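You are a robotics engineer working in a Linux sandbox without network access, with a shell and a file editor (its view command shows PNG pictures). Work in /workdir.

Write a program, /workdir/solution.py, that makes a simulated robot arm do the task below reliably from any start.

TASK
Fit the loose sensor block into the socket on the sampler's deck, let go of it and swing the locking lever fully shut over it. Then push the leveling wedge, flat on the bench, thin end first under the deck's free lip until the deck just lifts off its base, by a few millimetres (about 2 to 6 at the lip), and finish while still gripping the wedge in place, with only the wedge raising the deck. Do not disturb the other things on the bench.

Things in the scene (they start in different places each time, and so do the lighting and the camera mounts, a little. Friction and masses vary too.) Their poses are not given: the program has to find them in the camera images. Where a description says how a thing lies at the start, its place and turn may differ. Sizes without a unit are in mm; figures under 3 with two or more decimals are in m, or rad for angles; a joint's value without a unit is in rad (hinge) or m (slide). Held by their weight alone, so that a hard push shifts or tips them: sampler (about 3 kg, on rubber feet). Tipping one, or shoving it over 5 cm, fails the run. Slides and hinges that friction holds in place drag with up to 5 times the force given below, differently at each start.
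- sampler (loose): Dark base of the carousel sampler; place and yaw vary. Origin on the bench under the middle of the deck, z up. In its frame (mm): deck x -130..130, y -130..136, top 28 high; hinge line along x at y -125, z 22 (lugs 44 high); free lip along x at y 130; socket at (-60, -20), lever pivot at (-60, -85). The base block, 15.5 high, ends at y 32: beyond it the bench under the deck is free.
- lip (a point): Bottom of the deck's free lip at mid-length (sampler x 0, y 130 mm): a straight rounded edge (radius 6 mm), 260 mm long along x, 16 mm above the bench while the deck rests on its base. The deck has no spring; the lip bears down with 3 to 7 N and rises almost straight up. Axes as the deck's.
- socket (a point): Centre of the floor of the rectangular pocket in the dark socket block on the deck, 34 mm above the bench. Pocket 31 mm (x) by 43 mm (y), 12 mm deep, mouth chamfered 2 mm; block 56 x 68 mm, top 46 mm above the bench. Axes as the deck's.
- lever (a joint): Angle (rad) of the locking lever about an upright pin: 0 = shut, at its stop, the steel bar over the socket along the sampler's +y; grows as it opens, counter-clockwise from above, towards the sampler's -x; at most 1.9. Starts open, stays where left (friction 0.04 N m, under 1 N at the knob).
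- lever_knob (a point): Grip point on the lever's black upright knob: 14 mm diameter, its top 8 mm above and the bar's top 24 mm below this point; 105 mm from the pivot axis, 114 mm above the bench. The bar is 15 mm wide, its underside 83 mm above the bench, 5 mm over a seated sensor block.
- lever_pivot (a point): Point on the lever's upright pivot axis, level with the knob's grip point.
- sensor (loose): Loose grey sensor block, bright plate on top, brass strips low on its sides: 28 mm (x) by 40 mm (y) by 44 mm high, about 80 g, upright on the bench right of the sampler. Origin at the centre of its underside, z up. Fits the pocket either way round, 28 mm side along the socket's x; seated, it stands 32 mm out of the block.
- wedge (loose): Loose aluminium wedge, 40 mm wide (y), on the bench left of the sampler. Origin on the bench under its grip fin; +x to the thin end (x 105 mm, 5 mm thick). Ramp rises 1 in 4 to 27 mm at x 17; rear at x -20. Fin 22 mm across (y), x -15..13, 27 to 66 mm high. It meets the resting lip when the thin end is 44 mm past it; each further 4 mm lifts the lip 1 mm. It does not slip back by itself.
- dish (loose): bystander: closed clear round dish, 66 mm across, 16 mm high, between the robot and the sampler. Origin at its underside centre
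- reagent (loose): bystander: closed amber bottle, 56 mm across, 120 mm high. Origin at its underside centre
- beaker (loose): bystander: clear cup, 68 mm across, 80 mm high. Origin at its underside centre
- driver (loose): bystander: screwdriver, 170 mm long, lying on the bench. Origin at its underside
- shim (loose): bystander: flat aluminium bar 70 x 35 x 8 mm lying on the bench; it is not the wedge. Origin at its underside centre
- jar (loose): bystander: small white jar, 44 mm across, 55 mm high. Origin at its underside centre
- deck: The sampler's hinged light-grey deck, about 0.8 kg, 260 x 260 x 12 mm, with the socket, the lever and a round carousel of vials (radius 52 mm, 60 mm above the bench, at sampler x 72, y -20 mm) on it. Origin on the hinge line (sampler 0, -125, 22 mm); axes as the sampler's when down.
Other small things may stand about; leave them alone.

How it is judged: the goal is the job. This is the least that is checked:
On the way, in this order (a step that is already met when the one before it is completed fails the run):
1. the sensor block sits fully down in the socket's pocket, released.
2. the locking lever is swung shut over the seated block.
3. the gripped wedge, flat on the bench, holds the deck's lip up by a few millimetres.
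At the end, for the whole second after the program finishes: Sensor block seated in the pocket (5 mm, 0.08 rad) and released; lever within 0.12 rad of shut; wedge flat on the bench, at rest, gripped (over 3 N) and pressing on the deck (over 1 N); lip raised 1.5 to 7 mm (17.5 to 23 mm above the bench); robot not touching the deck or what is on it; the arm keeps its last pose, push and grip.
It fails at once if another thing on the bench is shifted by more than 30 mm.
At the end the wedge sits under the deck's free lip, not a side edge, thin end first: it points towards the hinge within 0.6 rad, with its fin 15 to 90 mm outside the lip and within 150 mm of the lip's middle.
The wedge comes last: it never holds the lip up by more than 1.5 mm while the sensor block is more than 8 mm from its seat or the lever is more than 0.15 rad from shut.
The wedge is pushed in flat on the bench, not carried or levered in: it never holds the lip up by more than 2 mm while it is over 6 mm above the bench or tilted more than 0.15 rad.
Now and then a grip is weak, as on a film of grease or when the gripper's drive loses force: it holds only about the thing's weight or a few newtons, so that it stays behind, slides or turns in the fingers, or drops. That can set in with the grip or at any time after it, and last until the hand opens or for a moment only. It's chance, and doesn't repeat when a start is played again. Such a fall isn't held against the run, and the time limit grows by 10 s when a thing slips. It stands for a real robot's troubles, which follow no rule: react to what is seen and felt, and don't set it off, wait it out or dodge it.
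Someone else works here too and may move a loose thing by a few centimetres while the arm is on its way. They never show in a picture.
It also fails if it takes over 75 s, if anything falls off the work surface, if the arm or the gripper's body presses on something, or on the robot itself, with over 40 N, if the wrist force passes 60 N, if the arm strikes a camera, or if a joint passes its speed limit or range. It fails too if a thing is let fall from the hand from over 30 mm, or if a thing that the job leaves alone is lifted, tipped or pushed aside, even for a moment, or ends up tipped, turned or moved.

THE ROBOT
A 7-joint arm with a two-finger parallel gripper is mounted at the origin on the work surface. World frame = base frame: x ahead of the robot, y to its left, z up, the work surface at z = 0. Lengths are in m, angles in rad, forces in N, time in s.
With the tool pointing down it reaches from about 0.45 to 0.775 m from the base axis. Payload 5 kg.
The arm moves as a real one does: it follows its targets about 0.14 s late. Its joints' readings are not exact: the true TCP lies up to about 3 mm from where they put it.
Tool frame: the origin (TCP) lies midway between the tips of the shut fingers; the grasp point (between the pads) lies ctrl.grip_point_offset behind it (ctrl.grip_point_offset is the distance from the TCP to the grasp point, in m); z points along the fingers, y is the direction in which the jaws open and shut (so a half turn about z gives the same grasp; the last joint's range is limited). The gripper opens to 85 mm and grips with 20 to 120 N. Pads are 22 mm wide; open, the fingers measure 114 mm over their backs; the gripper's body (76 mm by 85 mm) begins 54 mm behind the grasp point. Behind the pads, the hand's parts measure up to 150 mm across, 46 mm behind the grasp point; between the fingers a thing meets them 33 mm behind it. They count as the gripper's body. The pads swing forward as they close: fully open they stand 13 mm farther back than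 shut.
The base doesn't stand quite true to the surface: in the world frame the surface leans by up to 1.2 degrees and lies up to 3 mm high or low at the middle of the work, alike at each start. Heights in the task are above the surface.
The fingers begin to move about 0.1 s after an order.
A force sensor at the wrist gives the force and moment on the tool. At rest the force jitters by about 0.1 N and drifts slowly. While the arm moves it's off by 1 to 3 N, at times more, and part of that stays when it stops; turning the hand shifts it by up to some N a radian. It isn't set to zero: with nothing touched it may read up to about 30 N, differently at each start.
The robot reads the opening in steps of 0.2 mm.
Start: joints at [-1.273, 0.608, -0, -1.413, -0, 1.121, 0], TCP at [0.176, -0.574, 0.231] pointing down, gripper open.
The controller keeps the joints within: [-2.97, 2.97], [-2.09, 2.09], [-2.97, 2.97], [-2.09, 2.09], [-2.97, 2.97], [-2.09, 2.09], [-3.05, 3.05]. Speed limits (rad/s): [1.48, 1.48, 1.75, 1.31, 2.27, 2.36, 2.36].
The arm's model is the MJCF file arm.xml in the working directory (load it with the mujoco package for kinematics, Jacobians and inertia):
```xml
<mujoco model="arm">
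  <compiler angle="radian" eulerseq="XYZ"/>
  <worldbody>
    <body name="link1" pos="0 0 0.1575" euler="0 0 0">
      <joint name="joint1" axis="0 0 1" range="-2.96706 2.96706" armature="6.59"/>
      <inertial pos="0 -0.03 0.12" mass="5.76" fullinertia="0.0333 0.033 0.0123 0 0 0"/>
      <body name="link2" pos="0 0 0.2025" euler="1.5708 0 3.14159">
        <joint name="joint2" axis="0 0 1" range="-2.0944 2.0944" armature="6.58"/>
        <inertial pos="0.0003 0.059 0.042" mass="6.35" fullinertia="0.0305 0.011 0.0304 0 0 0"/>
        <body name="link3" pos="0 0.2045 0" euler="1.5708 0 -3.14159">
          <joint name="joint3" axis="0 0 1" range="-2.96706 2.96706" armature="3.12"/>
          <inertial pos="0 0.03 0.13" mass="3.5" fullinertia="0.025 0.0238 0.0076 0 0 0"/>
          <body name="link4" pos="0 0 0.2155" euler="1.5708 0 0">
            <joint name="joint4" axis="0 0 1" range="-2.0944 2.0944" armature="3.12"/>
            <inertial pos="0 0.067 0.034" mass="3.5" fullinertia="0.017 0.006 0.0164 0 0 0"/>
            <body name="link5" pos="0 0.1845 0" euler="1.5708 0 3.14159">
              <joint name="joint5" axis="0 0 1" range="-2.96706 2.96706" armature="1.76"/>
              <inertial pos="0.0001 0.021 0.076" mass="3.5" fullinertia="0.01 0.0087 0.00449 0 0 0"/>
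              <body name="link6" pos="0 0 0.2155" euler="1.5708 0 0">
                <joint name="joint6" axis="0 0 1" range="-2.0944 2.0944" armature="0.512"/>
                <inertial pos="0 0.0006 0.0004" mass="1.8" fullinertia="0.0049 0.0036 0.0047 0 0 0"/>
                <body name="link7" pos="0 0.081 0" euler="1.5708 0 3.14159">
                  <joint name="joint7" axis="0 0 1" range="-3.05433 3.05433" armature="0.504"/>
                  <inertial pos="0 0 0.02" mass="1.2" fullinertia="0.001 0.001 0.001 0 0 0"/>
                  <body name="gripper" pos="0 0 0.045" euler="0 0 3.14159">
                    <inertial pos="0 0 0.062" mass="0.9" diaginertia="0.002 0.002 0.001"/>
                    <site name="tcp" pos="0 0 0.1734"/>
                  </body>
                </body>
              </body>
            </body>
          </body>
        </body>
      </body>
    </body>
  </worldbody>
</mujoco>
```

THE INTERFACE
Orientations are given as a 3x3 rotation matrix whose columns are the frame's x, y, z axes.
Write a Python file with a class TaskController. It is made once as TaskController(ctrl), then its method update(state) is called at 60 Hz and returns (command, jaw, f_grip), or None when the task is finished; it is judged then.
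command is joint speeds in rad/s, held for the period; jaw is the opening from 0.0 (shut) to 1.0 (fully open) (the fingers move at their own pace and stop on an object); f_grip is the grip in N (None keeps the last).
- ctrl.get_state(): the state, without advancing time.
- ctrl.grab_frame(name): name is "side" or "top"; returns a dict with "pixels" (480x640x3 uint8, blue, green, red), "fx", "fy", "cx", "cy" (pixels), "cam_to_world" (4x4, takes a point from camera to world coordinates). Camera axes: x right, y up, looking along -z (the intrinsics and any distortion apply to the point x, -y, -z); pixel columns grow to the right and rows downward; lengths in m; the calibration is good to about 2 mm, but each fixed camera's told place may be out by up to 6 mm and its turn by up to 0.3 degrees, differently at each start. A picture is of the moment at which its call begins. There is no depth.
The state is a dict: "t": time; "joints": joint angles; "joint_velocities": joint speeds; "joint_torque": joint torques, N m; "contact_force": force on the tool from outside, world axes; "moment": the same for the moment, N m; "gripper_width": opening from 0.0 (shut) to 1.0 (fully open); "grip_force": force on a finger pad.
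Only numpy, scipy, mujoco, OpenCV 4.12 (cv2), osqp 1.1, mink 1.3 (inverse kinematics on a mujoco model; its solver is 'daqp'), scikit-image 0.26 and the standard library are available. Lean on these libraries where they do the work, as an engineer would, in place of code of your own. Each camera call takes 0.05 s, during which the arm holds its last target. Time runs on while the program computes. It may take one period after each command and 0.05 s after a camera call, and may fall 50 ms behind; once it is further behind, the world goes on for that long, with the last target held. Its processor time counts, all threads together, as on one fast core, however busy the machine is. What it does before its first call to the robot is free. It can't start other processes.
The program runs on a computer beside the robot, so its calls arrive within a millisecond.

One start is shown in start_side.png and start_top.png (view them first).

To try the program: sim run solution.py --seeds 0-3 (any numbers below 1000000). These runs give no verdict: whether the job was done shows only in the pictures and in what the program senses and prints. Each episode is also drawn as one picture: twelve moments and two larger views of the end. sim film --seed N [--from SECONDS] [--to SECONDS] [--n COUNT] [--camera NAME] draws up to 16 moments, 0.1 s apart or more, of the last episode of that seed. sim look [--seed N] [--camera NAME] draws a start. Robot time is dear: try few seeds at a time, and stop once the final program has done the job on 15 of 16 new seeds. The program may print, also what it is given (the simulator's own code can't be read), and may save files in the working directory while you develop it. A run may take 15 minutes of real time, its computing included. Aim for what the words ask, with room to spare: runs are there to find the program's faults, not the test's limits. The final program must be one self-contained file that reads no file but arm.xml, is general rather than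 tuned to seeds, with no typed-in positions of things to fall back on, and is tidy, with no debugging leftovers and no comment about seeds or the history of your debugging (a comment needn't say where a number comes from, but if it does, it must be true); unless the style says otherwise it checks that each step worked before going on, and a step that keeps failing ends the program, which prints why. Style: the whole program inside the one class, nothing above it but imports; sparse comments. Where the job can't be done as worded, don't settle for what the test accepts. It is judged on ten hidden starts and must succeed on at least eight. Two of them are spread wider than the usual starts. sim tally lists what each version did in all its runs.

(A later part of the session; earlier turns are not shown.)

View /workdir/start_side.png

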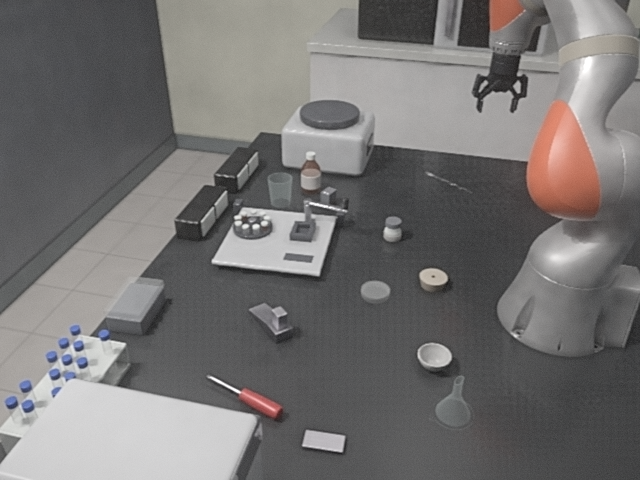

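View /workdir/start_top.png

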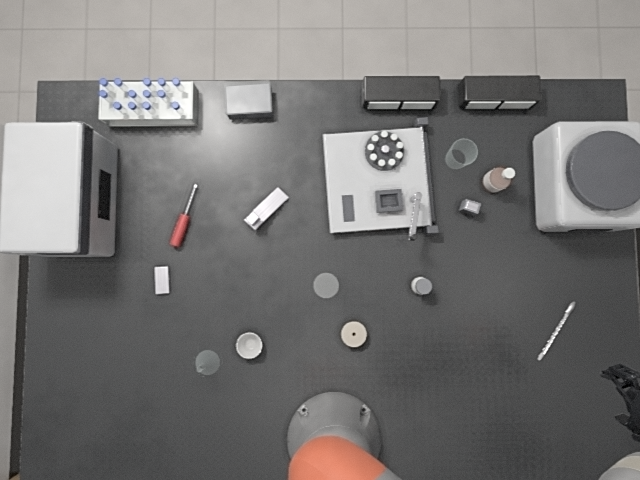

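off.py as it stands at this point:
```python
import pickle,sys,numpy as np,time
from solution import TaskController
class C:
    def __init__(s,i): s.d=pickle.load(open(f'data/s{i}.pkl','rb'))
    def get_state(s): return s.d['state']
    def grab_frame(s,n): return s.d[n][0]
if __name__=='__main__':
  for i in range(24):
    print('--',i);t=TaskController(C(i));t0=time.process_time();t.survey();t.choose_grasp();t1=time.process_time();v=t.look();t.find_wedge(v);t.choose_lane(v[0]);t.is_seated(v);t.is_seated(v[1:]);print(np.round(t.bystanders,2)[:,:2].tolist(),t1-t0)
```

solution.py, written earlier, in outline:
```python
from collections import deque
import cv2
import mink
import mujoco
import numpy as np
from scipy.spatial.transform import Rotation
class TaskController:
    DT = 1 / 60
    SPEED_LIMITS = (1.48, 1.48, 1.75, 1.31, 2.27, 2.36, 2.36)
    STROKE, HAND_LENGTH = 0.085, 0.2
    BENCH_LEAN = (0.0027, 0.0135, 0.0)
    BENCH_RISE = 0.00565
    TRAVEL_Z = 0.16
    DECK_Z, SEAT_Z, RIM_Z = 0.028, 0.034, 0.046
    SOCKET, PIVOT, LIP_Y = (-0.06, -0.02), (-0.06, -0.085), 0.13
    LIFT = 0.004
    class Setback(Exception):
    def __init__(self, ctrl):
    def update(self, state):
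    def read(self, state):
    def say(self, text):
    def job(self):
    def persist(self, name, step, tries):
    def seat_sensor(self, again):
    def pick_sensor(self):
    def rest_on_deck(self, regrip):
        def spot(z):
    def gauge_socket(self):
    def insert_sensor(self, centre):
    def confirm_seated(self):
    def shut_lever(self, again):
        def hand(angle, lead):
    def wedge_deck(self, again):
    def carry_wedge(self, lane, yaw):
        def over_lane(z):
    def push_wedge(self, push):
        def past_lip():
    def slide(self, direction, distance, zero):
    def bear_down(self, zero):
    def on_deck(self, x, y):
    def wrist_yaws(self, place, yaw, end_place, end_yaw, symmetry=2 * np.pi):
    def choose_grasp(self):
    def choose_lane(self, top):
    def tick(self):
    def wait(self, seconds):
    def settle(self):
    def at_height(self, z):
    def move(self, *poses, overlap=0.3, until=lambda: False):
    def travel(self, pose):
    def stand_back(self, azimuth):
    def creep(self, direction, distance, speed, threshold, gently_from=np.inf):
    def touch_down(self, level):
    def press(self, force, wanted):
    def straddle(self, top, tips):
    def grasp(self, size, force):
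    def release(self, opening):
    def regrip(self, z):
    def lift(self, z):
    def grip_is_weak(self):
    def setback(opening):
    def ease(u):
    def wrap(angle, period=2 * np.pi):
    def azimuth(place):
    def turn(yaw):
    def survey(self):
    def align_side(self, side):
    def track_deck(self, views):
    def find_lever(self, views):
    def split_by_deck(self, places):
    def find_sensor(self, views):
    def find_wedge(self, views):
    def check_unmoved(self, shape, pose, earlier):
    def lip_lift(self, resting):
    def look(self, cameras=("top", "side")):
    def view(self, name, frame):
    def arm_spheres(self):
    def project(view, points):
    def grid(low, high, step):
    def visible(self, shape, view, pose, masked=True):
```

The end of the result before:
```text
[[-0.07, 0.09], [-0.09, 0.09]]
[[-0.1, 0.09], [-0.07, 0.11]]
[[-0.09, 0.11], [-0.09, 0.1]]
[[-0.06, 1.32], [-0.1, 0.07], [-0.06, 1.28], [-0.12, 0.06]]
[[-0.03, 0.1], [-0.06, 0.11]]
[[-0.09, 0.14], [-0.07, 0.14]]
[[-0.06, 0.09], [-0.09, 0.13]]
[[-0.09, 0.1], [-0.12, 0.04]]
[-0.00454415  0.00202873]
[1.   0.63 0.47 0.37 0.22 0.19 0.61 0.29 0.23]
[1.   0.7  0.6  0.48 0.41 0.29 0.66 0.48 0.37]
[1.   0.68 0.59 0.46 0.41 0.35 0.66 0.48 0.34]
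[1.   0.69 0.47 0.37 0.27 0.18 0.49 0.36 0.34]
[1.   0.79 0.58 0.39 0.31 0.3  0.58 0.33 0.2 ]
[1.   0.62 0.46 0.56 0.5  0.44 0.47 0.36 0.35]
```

```bash
cd /workdir; cat > t3.py <<'E'
import io,contextlib,cv2,numpy as np,re
from off import C
from solution import TaskController
ims=[];rows=[]
for i in range(80):
    c=C(i);t=TaskController(c);b=io.StringIO()
    with contextlib.redirect_stdout(b):
        t.survey();g=t.choose_grasp();t.choose_lane(t.first_views[0])
    o=b.getvalue();v=t.first_views
    pl=t.grid((.15,-.65),(.82,t.deck[1]+.15),.004);r=np.linalg.norm(pl,axis=1);pl=t.split_by_deck(pl[(r>.38)&(r<.82)])[0];pl=pl[np.linalg.norm(pl-t.sensor[:2],axis=1)>.035]
    p2,s2=t.search(t.shapes['sensor'],v,pl,np.arange(12)*np.pi/12)
    f=lambda p:re.search(p,o).group(1)
    print(i,'lev',f(r'lever score (\S+)'),round(t.lever,2),'sens',f(r'scores \[(.*)\]'),round(s2,2),p2[:2].round(2),'wedge',f(r'wedge.*score (\S+)'),'r %.2f %.2f'%(np.linalg.norm(t.sensor[:2]),np.linalg.norm(t.wedge[:2])),f('grasp (.*) mm'),f('lane (.*)'),t.deck.round(2))
    im=cv2.resize(c.d['top'][0]['pixels'],None,fx=2,fy=2)
    for sh,p in((t.shapes['sensor'],t.sensor),(t.shapes['wedge'],t.wedge),(t.shapes['lever'],(*(t.on_deck(*t.PIVOT)-t.offset),t.deck[2]+t.lever))):
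        for q in t.visible(sh,v[0],p)[1]: cv2.circle(im,tuple(((q+.5)*2).astype(int)),1,(0,0,255),-1)
    for x,y,r,h in t.bystanders: cv2.circle(im,tuple(((t.project(v[0],np.array([x,y,h]))+.5)*2).astype(int)),int(r*800),(0,255,0),1)
    im=cv2.resize(im[220:720,200:1120],None,fx=.52,fy=.52,interpolation=cv2.INTER_AREA);cv2.putText(im,str(i),(5,20),0,.7,(0,255,255),2);ims.append(im)
for k in range(3):
    a=(ims+ims)[k*28:k*28+28];cv2.imwrite(f'pics/o{k}.png',np.vstack([np.hstack(a[j*4:j*4+4]) for j in range(7)]))
E
OMP_NUM_THREADS=1 python t3.py
```

View /workdir/pics/o1.png

View /workdir/pics/o2.png

```text
0 lev 0.16 1.68 sens 0.4 0.24 [ 0.36 -0.15] wedge 0.42 r 0.46 0.50 [0, 0.018, 0.056] with 34 [ 0. -0.] [ 0.69 -0.11 -0.19]
1 lev 0.24 1.44 sens 0.43 0.23 [ 0.42 -0.18] wedge 0.43 r 0.45 0.53 [0, 0.028, 0.056] with -0 [ 0. -0.] [ 0.55 -0.1   0.18]
2 lev 0.24 1.48 sens 0.39 0.26 [ 0.34 -0.23] wedge 0.49 r 0.63 0.47 [0, 0.018, 0.056] with 37 [ 0. -0.] [ 0.58 -0.12 -0.16]
3 lev 0.26 1.48 sens 0.41 0.27 [ 0.44 -0.2 ] wedge 0.43 r 0.44 0.53 [0, 0.018, 0.056] with 18 [ 0. -0.] [ 0.58 -0.14  0.03]
4 lev 0.24 1.48 sens 0.31 0.19 [ 0.4  -0.19] wedge 0.47 r 0.64 0.49 [0, 0.018, 0.056] with 30 [ 0. -0.] [ 0.64  0.05 -0.17]
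5 lev 0.26 1.48 sens 0.38 0.25 [ 0.34 -0.18] wedge 0.45 r 0.60 0.56 [0, 0.018, 0.056] with 113 [ 0. -0.] [ 0.62 -0.07 -0.08]
6 lev 0.25 1.26 sens 0.34 0.19 [ 0.38 -0.15] wedge 0.39 r 0.52 0.44 [0, 0.018, 0.056] with 39 [ 0. -0.] [ 0.6  -0.06 -0.04]
7 lev 0.22 1.38 sens 0.36 0.22 [ 0.34 -0.2 ] wedge 0.46 r 0.47 0.50 [0, 0.018, 0.056] with 45 [ 0. -0.] [ 0.65  0.04 -0.11]
8 lev 0.22 1.36 sens 0.33 0.23 [ 0.47 -0.09] wedge 0.48 r 0.64 0.48 [0, 0.018, 0.056] with 68 [15.4  -0.08] [0.6  0.02 0.12]
9 lev 0.23 1.26 sens 0.42 0.23 [ 0.41 -0.18] wedge 0.42 r 0.63 0.57 [0, 0.018, 0.056] with 29 [ 0. -0.] [ 0.65 -0.02  0.11]
10 lev 0.19 1.56 sens 0.39 0.24 [ 0.37 -0.2 ] wedge 0.42 r 0.58 0.53 [0, 0.018, 0.056] with 68 [ 1.   -0.01] [ 0.69 -0.03 -0.14]
11 lev 0.22 1.58 sens 0.29 0.21 [ 0.34 -0.16] wedge 0.41 r 0.60 0.63 [0, 0.018, 0.056] with 19 [ 0. -0.] [ 0.63 -0.14 -0.18]
12 lev 0.25 1.3 sens 0.4 0.24 [ 0.49 -0.27] wedge 0.44 r 0.57 0.63 [0, 0.018, 0.056] with 67 [ 7.084e+01 -1.000e-02] [ 0.59  0.08 -0.13]
13 lev 0.22 1.32 sens 0.38 0.24 [ 0.36 -0.16] wedge 0.33 r 0.53 0.64 [0, 0.018, 0.056] with 30 [ 0. -0.] [ 0.65  0.04 -0.09]
14 lev 0.28 1.6 sens 0.31 0.26 [ 0.46 -0.19] wedge 0.45 r 0.60 0.69 [0, 0.018, 0.056] with 68 [18.28  0.02] [ 0.59 -0.04  0.15]
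15 lev 0.31 1.56 sens 0.42 0.2 [ 0.35 -0.16] wedge 0.52 r 0.47 0.58 [0, 0.018, 0.056] with 64 [ 7.04 -0.02] [ 0.64 -0.04 -0.18]
16 lev 0.21 1.34 sens 0.37 0.22 [ 0.53 -0.08] wedge 0.51 r 0.66 0.56 [0, 0.028, 0.056] with -17 [66.4  -0.08] [ 0.68  0.   -0.06]
17 lev 0.22 1.3 sens 0.45 0.24 [ 0.34 -0.18] wedge 0.42 r 0.52 0.55 [0, 0.018, 0.056] with 62 [ 0. -0.] [ 0.63 -0.16 -0.05]
18 lev 0.25 1.7 sens 0.34 0.19 [ 0.39 -0.18] wedge 0.42 r 0.69 0.55 [0, 0.018, 0.056] with 27 [ 0. -0.] [ 0.64  0.01 -0.16]
19 lev 0.23 1.46 sens 0.4 0.3 [ 0.37 -0.37] wedge 0.51 r 0.56 0.49 [0, 0.018, 0.056] with 268 [ 5.44e+01 -4.00e-02] [ 0.61  0.01 -0.18]
20 lev 0.25 1.42 sens 0.3 0.2 [ 0.42 -0.17] wedge 0.46 r 0.64 0.51 [0, 0.018, 0.056] with 217 [ 8.96 -0.08] [ 0.56 -0.07  0.01]
21 lev 0.24 1.76 sens 0.32 0.22 [ 0.41 -0.17] wedge 0.39 r 0.67 0.60 [0, 0.018, 0.056] with 15 [ 0. -0.] [ 0.68 -0.12 -0.16]
22 lev 0.22 1.5 sens 0.4 0.24 [ 0.35 -0.19] wedge 0.45 r 0.59 0.54 [0, 0.018, 0.056] with 66 [ 0. -0.] [0.65 0.05 0.06]
23 lev 0.21 1.26 sens 0.35 0.22 [ 0.36 -0.16] wedge 0.47 r 0.65 0.61 [0, 0.018, 0.056] with 27 [ 0. -0.] [ 0.61 -0.06 -0.16]
24 lev 0.24 1.72 sens 0.45 0.26 [ 0.36 -0.16] wedge 0.43 r 0.47 0.50 [1, 0.018, 0.068] with 8 [ 0. -0.] [ 0.64 -0.09  0.01]
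25 lev 0.25 1.46 sens 0.35 0.19 [ 0.36 -0.16] wedge 0.42 r 0.58 0.53 [0, 0.018, 0.056] with 97 [ 2. -0.] [ 0.58 -0.13 -0.05]
26 lev 0.30 1.74 sens 0.39 0.2 [ 0.49 -0.08] wedge 0.45 r 0.63 0.58 [1, 0.018, 0.068] with 24 [ 0. -0.] [0.62 0.05 0.09]
27 lev 0.31 1.7 sens 0.33 0.23 [ 0.38 -0.21] wedge 0.43 r 0.69 0.57 [1, 0.018, 0.068] with 24 [ 0. -0.] [ 0.69 -0.03 -0.07]
28 lev 0.28 1.68 sens 0.42 0.21 [ 0.36 -0.22] wedge 0.35 r 0.59 0.67 [0, 0.018, 0.056] with 24 [121.72  -0.  ] [ 0.65  0.02 -0.19]
29 lev 0.23 1.74 sens 0.36 0.25 [ 0.36 -0.2 ] wedge 0.38 r 0.56 0.64 [0, 0.018, 0.056] with 28 [ 0. -0.] [ 0.57 -0.1  -0.09]
30 lev 0.25 1.7 sens 0.39 0.19 [ 0.36 -0.15] wedge 0.50 r 0.71 0.50 [1, 0.018, 0.068] with 13 [5.464e+01 2.000e-02] [0.66 0.06 0.04]
31 lev 0.24 1.62 sens 0.32 0.21 [ 0.39 -0.2 ] wedge 0.44 r 0.68 0.62 [0, 0.018, 0.056] with 32 [ 0. -0.] [ 0.63 -0.03 -0.01]
32 lev 0.22 1.56 sens 0.41 0.19 [ 0.68 -0.4 ] wedge 0.35 r 0.68 0.60 [1, 0.018, 0.06] with -12 [ 0. -0.] [ 0.66 -0.07 -0.07]
33 lev 0.23 1.3 sens 0.36 0.22 [ 0.36 -0.15] wedge 0.47 r 0.60 0.45 [1, 0.018, 0.068] with 24 [ 0. -0.] [ 0.66 -0.03 -0.09]
34 lev 0.25 1.64 sens 0.37 0.21 [ 0.48 -0.22] wedge 0.35 r 0.58 0.62 [0, 0.018, 0.056] with 140 [5.012e+01 2.000e-02] [ 0.62 -0.08  0.06]
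35 lev 0.23 1.74 sens 0.37 0.22 [ 0.47 -0.05] wedge 0.40 r 0.49 0.60 [0, 0.018, 0.056] with 35 [ 0. -0.] [0.6  0.05 0.18]
36 lev 0.21 1.6 sens 0.4 0.21 [ 0.37 -0.19] wedge 0.47 r 0.55 0.43 [0, 0.018, 0.056] with 76 [ 0. -0.] [ 0.67  0.05 -0.04]
37 lev 0.22 1.38 sens 0.38 0.25 [ 0.36 -0.21] wedge 0.43 r 0.67 0.57 [1, 0.018, 0.068] with 20 [ 0. -0.] [ 0.59 -0.09  0.09]
38 lev 0.24 1.62 sens 0.38 0.24 [ 0.42 -0.23] wedge 0.48 r 0.60 0.47 [0, 0.018, 0.056] with 90 [29.2  -0.04] [ 0.56 -0.15  0.05]
39 lev 0.29 1.38 sens 0.43 0.21 [ 0.36 -0.18] wedge 0.45 r 0.56 0.53 [0, 0.018, 0.056] with 127 [23.04 -0.03] [ 0.67 -0.08 -0.08]
40 lev 0.22 1.56 sens 0.38 0.23 [ 0.38 -0.23] wedge 0.39 r 0.59 0.53 [0, 0.018, 0.056] with 96 [ 0. -0.] [ 0.64 -0.1  -0.18]
41 lev 0.25 1.44 sens 0.41 0.22 [ 0.38 -0.2 ] wedge 0.47 r 0.59 0.52 [0, 0.018, 0.056] with 74 [ 0. -0.] [ 0.58 -0.03  0.12]
42 lev 0.25 1.6 sens 0.39 0.22 [ 0.34 -0.17] wedge 0.48 r 0.47 0.51 [0, 0.018, 0.056] with 38 [25.52 -0.  ] [0.67 0.01 0.07]
43 lev 0.27 1.4 sens 0.36 0.22 [ 0.33 -0.18] wedge 0.42 r 0.57 0.58 [0, 0.018, 0.056] with 95 [ 0. -0.] [0.64 0.01 0.15]
44 lev 0.24 1.72 sens 0.39 0.25 [ 0.37 -0.19] wedge 0.44 r 0.62 0.53 [0, 0.018, 0.056] with 24 [ 0. -0.] [ 0.55 -0.    0.19]
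45 lev 0.25 1.62 sens 0.43 0.25 [ 0.46 -0.08] wedge 0.42 r 0.65 0.53 [0, 0.018, 0.056] with 24 [ 0. -0.] [0.59 0.06 0.13]
46 lev 0.33 1.64 sens 0.39 0.24 [ 0.43 -0.13] wedge 0.44 r 0.64 0.46 [0, 0.018, 0.056] with 59 [ 0. -0.] [ 0.57 -0.05  0.06]
47 lev 0.24 1.56 sens 0.37 0.23 [ 0.42 -0.14] wedge 0.47 r 0.49 0.51 [0, 0.018, 0.056] with 58 [ 2.   -0.02] [ 0.68  0.01 -0.16]
48 lev 0.27 1.48 sens 0.44 0.22 [ 0.45 -0.05] wedge 0.42 r 0.55 0.56 [0, 0.018, 0.056] with 74 [ 0. -0.] [0.59 0.07 0.08]
49 lev 0.26 1.44 sens 0.4 0.24 [ 0.35 -0.17] wedge 0.46 r 0.62 0.45 [0, 0.018, 0.056] with 25 [ 0. -0.] [ 0.58 -0.04  0.05]
50 lev 0.23 1.44 sens 0.42 0.21 [ 0.53 -0.13] wedge 0.51 r 0.63 0.43 [0, 0.018, 0.056] with 20 [61.76 -0.  ] [ 0.66 -0.    0.19]
51 lev 0.20 1.34 sens 0.44 0.25 [ 0.39 -0.12] wedge 0.43 r 0.61 0.51 [0, 0.018, 0.056] with 214 [ 0. -0.] [ 0.62 -0.07 -0.11]
52 lev 0.23 1.34 sens 0.41 0.23 [ 0.47 -0.06] wedge 0.50 r 0.55 0.53 [0, 0.018, 0.056] with 42 [ 6.128e+01 -4.000e-02] [ 0.63  0.01 -0.2 ]
53 lev 0.29 1.56 sens 0.37 0.23 [ 0.53 -0.13] wedge 0.50 r 0.63 0.58 [0, 0.018, 0.056] with 103 [6.888e+01 1.000e-02] [0.65 0.02 0.18]
54 lev 0.22 1.32 sens 0.38 0.18 [ 0.35 -0.18] wedge 0.48 r 0.51 0.57 [0, 0.018, 0.056] with 99 [ 0. -0.] [ 0.67 -0.08  0.04]
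55 lev 0.15 1.28 sens 0.38 0.25 [ 0.34 -0.22] wedge 0.47 r 0.60 0.46 [0, 0.018, 0.056] with 55 [ 0. -0.] [ 0.62 -0.03 -0.1 ]
56 lev 0.24 1.7 sens 0.34 0.24 [ 0.38 -0.16] wedge 0.47 r 0.62 0.45 [0, 0.018, 0.056] with 36 [ 0. -0.] [ 0.62 -0.07  0.1 ]
57 lev 0.22 1.72 sens 0.47 0.25 [ 0.39 -0.2 ] wedge 0.43 r 0.56 0.56 [0, 0.018, 0.056] with 132 [ 0. -0.] [ 0.65 -0.09 -0.06]
58 lev 0.21 1.72 sens 0.31 0.18 [ 0.38 -0.15] wedge 0.44 r 0.63 0.56 [1, 0.018, 0.068] with 24 [ 0. -0.] [ 0.69 -0.05 -0.11]
59 lev 0.26 1.3 sens 0.4 0.22 [ 0.64 -0.44] wedge 0.45 r 0.59 0.57 [0, 0.018, 0.056] with 65 [ 0. -0.] [ 0.63 -0.04 -0.05]
60 lev 0.26 1.52 sens 0.38 0.2 [ 0.43 -0.09] wedge 0.50 r 0.60 0.43 [0, 0.028, 0.056] with -19 [ 4.368e+01 -2.000e-02] [0.56 0.   0.2 ]
61 lev 0.24 1.54 sens 0.33 0.24 [ 0.38 -0.22] wedge 0.45 r 0.65 0.50 [0, 0.018, 0.056] with 24 [ 0. -0.] [ 0.62 -0.06  0.08]
62 lev 0.25 1.36 sens 0.38 0.17 [ 0.39 -0.21] wedge 0.44 r 0.50 0.47 [0, 0.018, 0.056] with 43 [ 0. -0.] [ 0.6  -0.05 -0.08]
63 lev 0.26 1.38 sens 0.41 0.2 [ 0.35 -0.15] wedge 0.45 r 0.52 0.53 [0, 0.018, 0.056] with 172 [ 0. -0.] [ 0.68 -0.11  0.  ]
64 lev 0.23 1.62 sens 0.42 0.23 [ 0.38 -0.14] wedge 0.45 r 0.57 0.55 [0, 0.018, 0.056] with 74 [ 0. -0.] [ 0.69 -0.01 -0.07]
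65 lev 0.25 1.76 sens 0.43 0.24 [ 0.42 -0.28] wedge 0.44 r 0.53 0.43 [0, 0.018, 0.056] with 42 [ 6.596e+01 -4.000e-02] [ 0.7  -0.02 -0.12]
66 lev 0.23 1.36 sens 0.36 0.24 [ 0.4  -0.22] wedge 0.41 r 0.65 0.50 [0, 0.018, 0.056] with 20 [ 0. -0.] [ 0.64 -0.13  0.06]
67 lev 0.21 1.7 sens 0.4 0.23 [ 0.36 -0.18] wedge 0.42 r 0.49 0.50 [0, 0.018, 0.056] with 12 [ 0. -0.] [ 0.67 -0.17 -0.08]
68 lev 0.25 1.74 sens 0.4 0.18 [ 0.38 -0.15] wedge 0.53 r 0.64 0.43 [0, 0.018, 0.056] with 65 [49. -0.] [0.68 0.06 0.05]
69 lev 0.29 1.72 sens 0.44 0.2 [ 0.38 -0.16] wedge 0.48 r 0.49 0.55 [1, 0.018, 0.068] with 16 [1.66e+01 1.00e-02] [0.6  0.03 0.09]
70 lev 0.22 1.34 sens 0.39 0.26 [ 0.51 -0.02] wedge 0.44 r 0.65 0.66 [1, 0.018, 0.068] with 24 [26.84 -0.  ] [0.63 0.1  0.19]
71 lev 0.21 1.4 sens 0.31 0.23 [ 0.34 -0.23] wedge 0.42 r 0.64 0.55 [0, 0.018, 0.056] with 15 [ 0. -0.] [ 0.63 -0.13  0.05]
72 lev 0.29 1.62 sens 0.35 0.22 [ 0.7  -0.39] wedge 0.44 r 0.64 0.53 [0, 0.018, 0.056] with 41 [ 0. -0.] [ 0.59 -0.06 -0.15]
73 lev 0.27 1.48 sens 0.41 0.24 [ 0.4  -0.17] wedge 0.48 r 0.63 0.54 [0, 0.018, 0.056] with 61 [ 7.092e+01 -2.000e-02] [ 0.53 -0.09  0.19]
74 lev 0.24 1.56 sens 0.4 0.25 [ 0.38 -0.15] wedge 0.47 r 0.61 0.63 [0, 0.018, 0.056] with 32 [ 0. -0.] [ 0.59 -0.05  0.07]
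75 lev 0.22 1.28 sens 0.34 0.2 [ 0.36 -0.17] wedge 0.43 r 0.53 0.56 [0, 0.018, 0.056] with 99 [ 0. -0.] [ 0.65 -0.    0.08]
76 lev 0.23 1.42 sens 0.37 0.2 [ 0.49 -0.03] wedge 0.50 r 0.54 0.50 [0, 0.018, 0.056] with 73 [42.6  -0.08] [0.62 0.09 0.1 ]
77 lev 0.19 1.36 sens 0.36 0.24 [ 0.4  -0.16] wedge 0.45 r 0.63 0.65 [0, 0.018, 0.056] with 320 [ 1.   -0.01] [ 0.67  0.07 -0.06]
78 lev 0.25 1.68 sens 0.42 0.24 [ 0.39 -0.15] wedge 0.47 r 0.50 0.50 [0, 0.018, 0.056] with 123 [ 0. -0.] [ 0.67 -0.03  0.14]
79 lev 0.22 1.3 sens 0.38 0.19 [ 0.37 -0.12] wedge 0.46 r 0.64 0.50 [0, 0.018, 0.056] with 23 [ 1.   -0.01] [ 0.66  0.01 -0.18]
```

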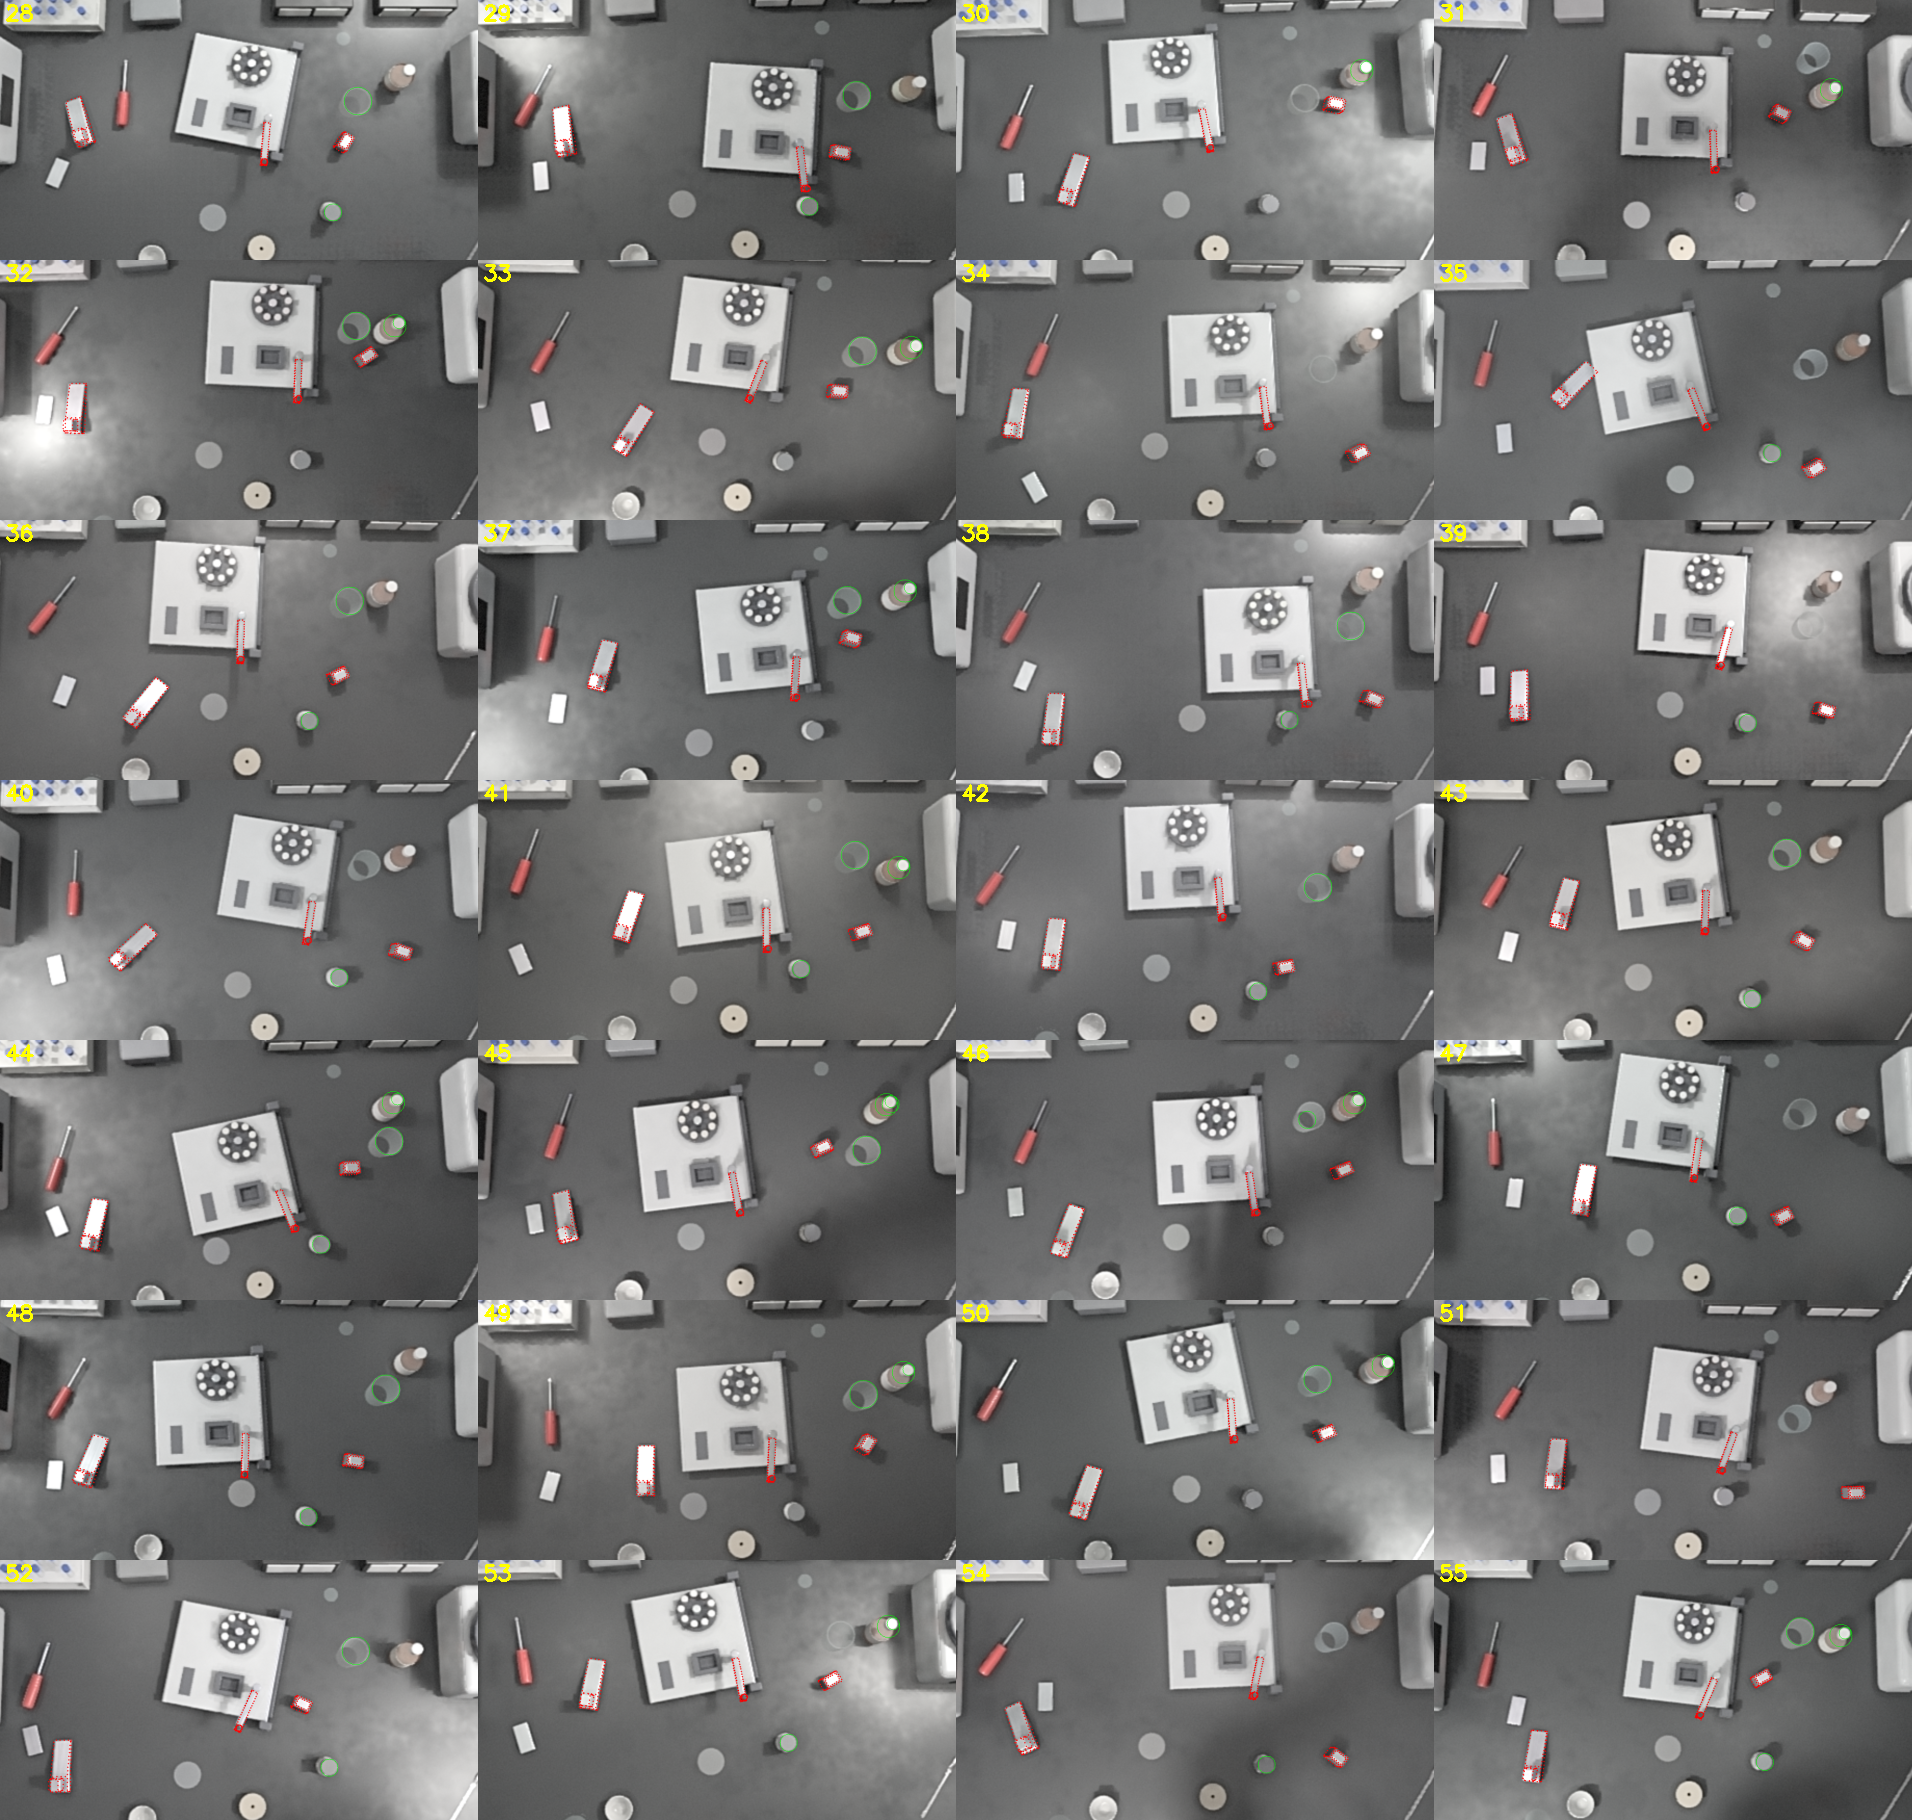

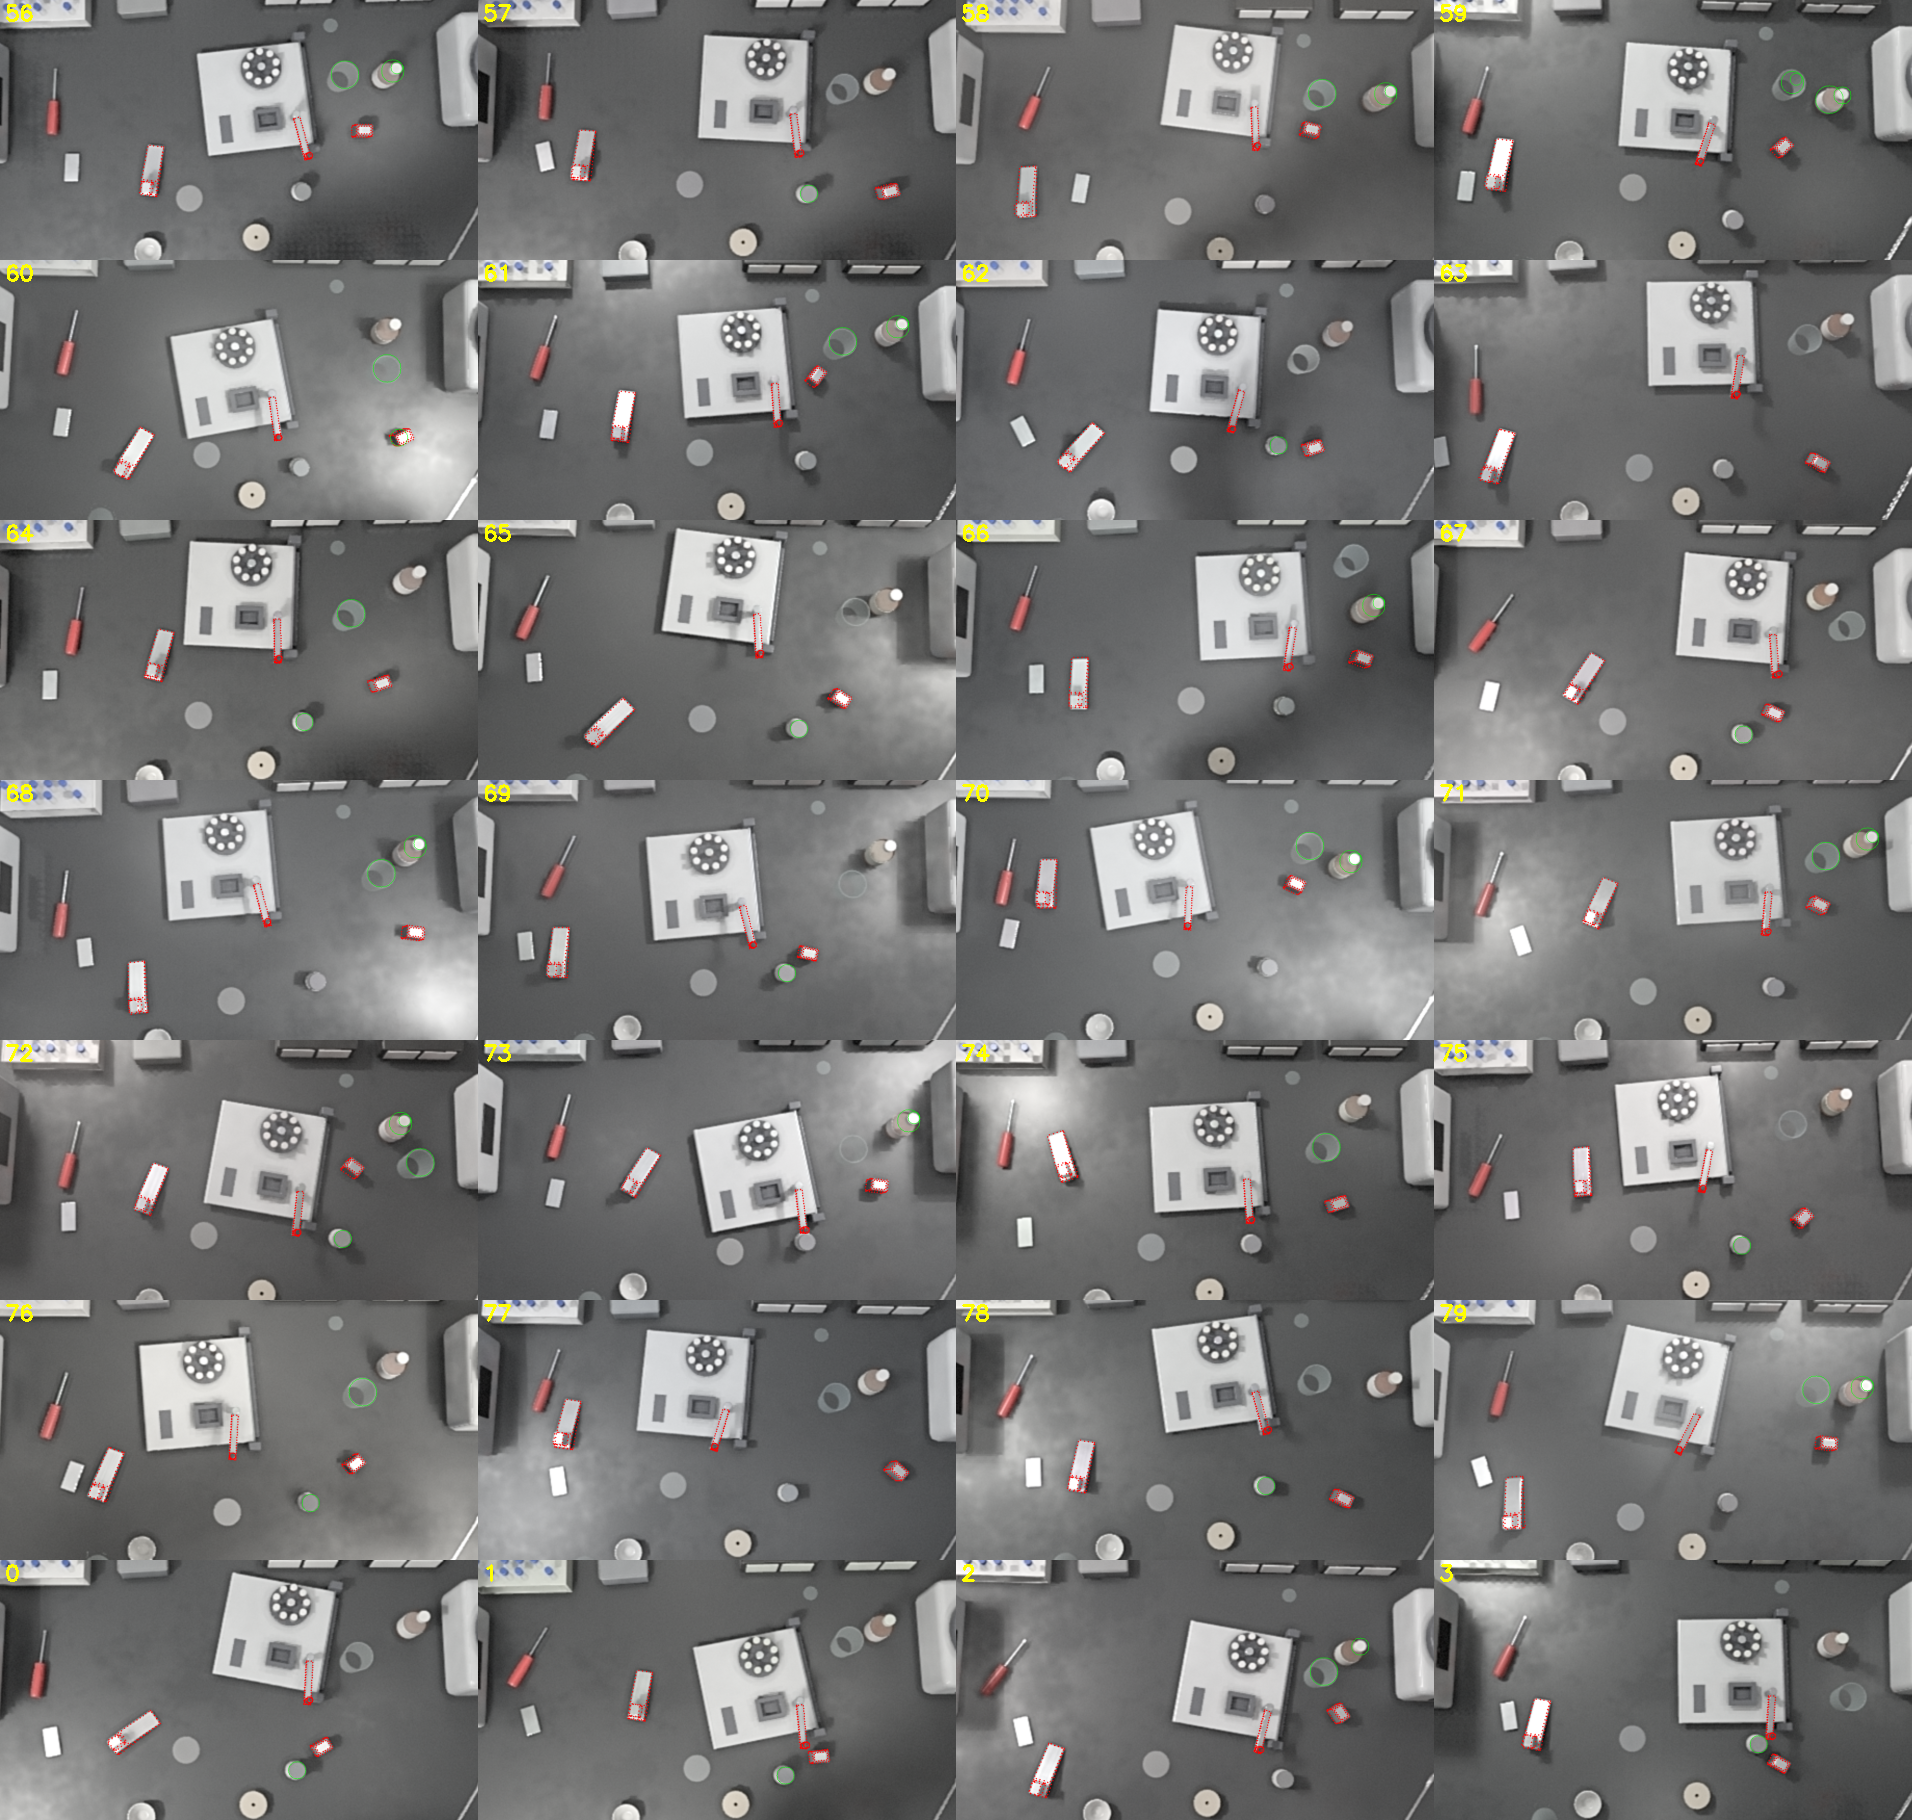

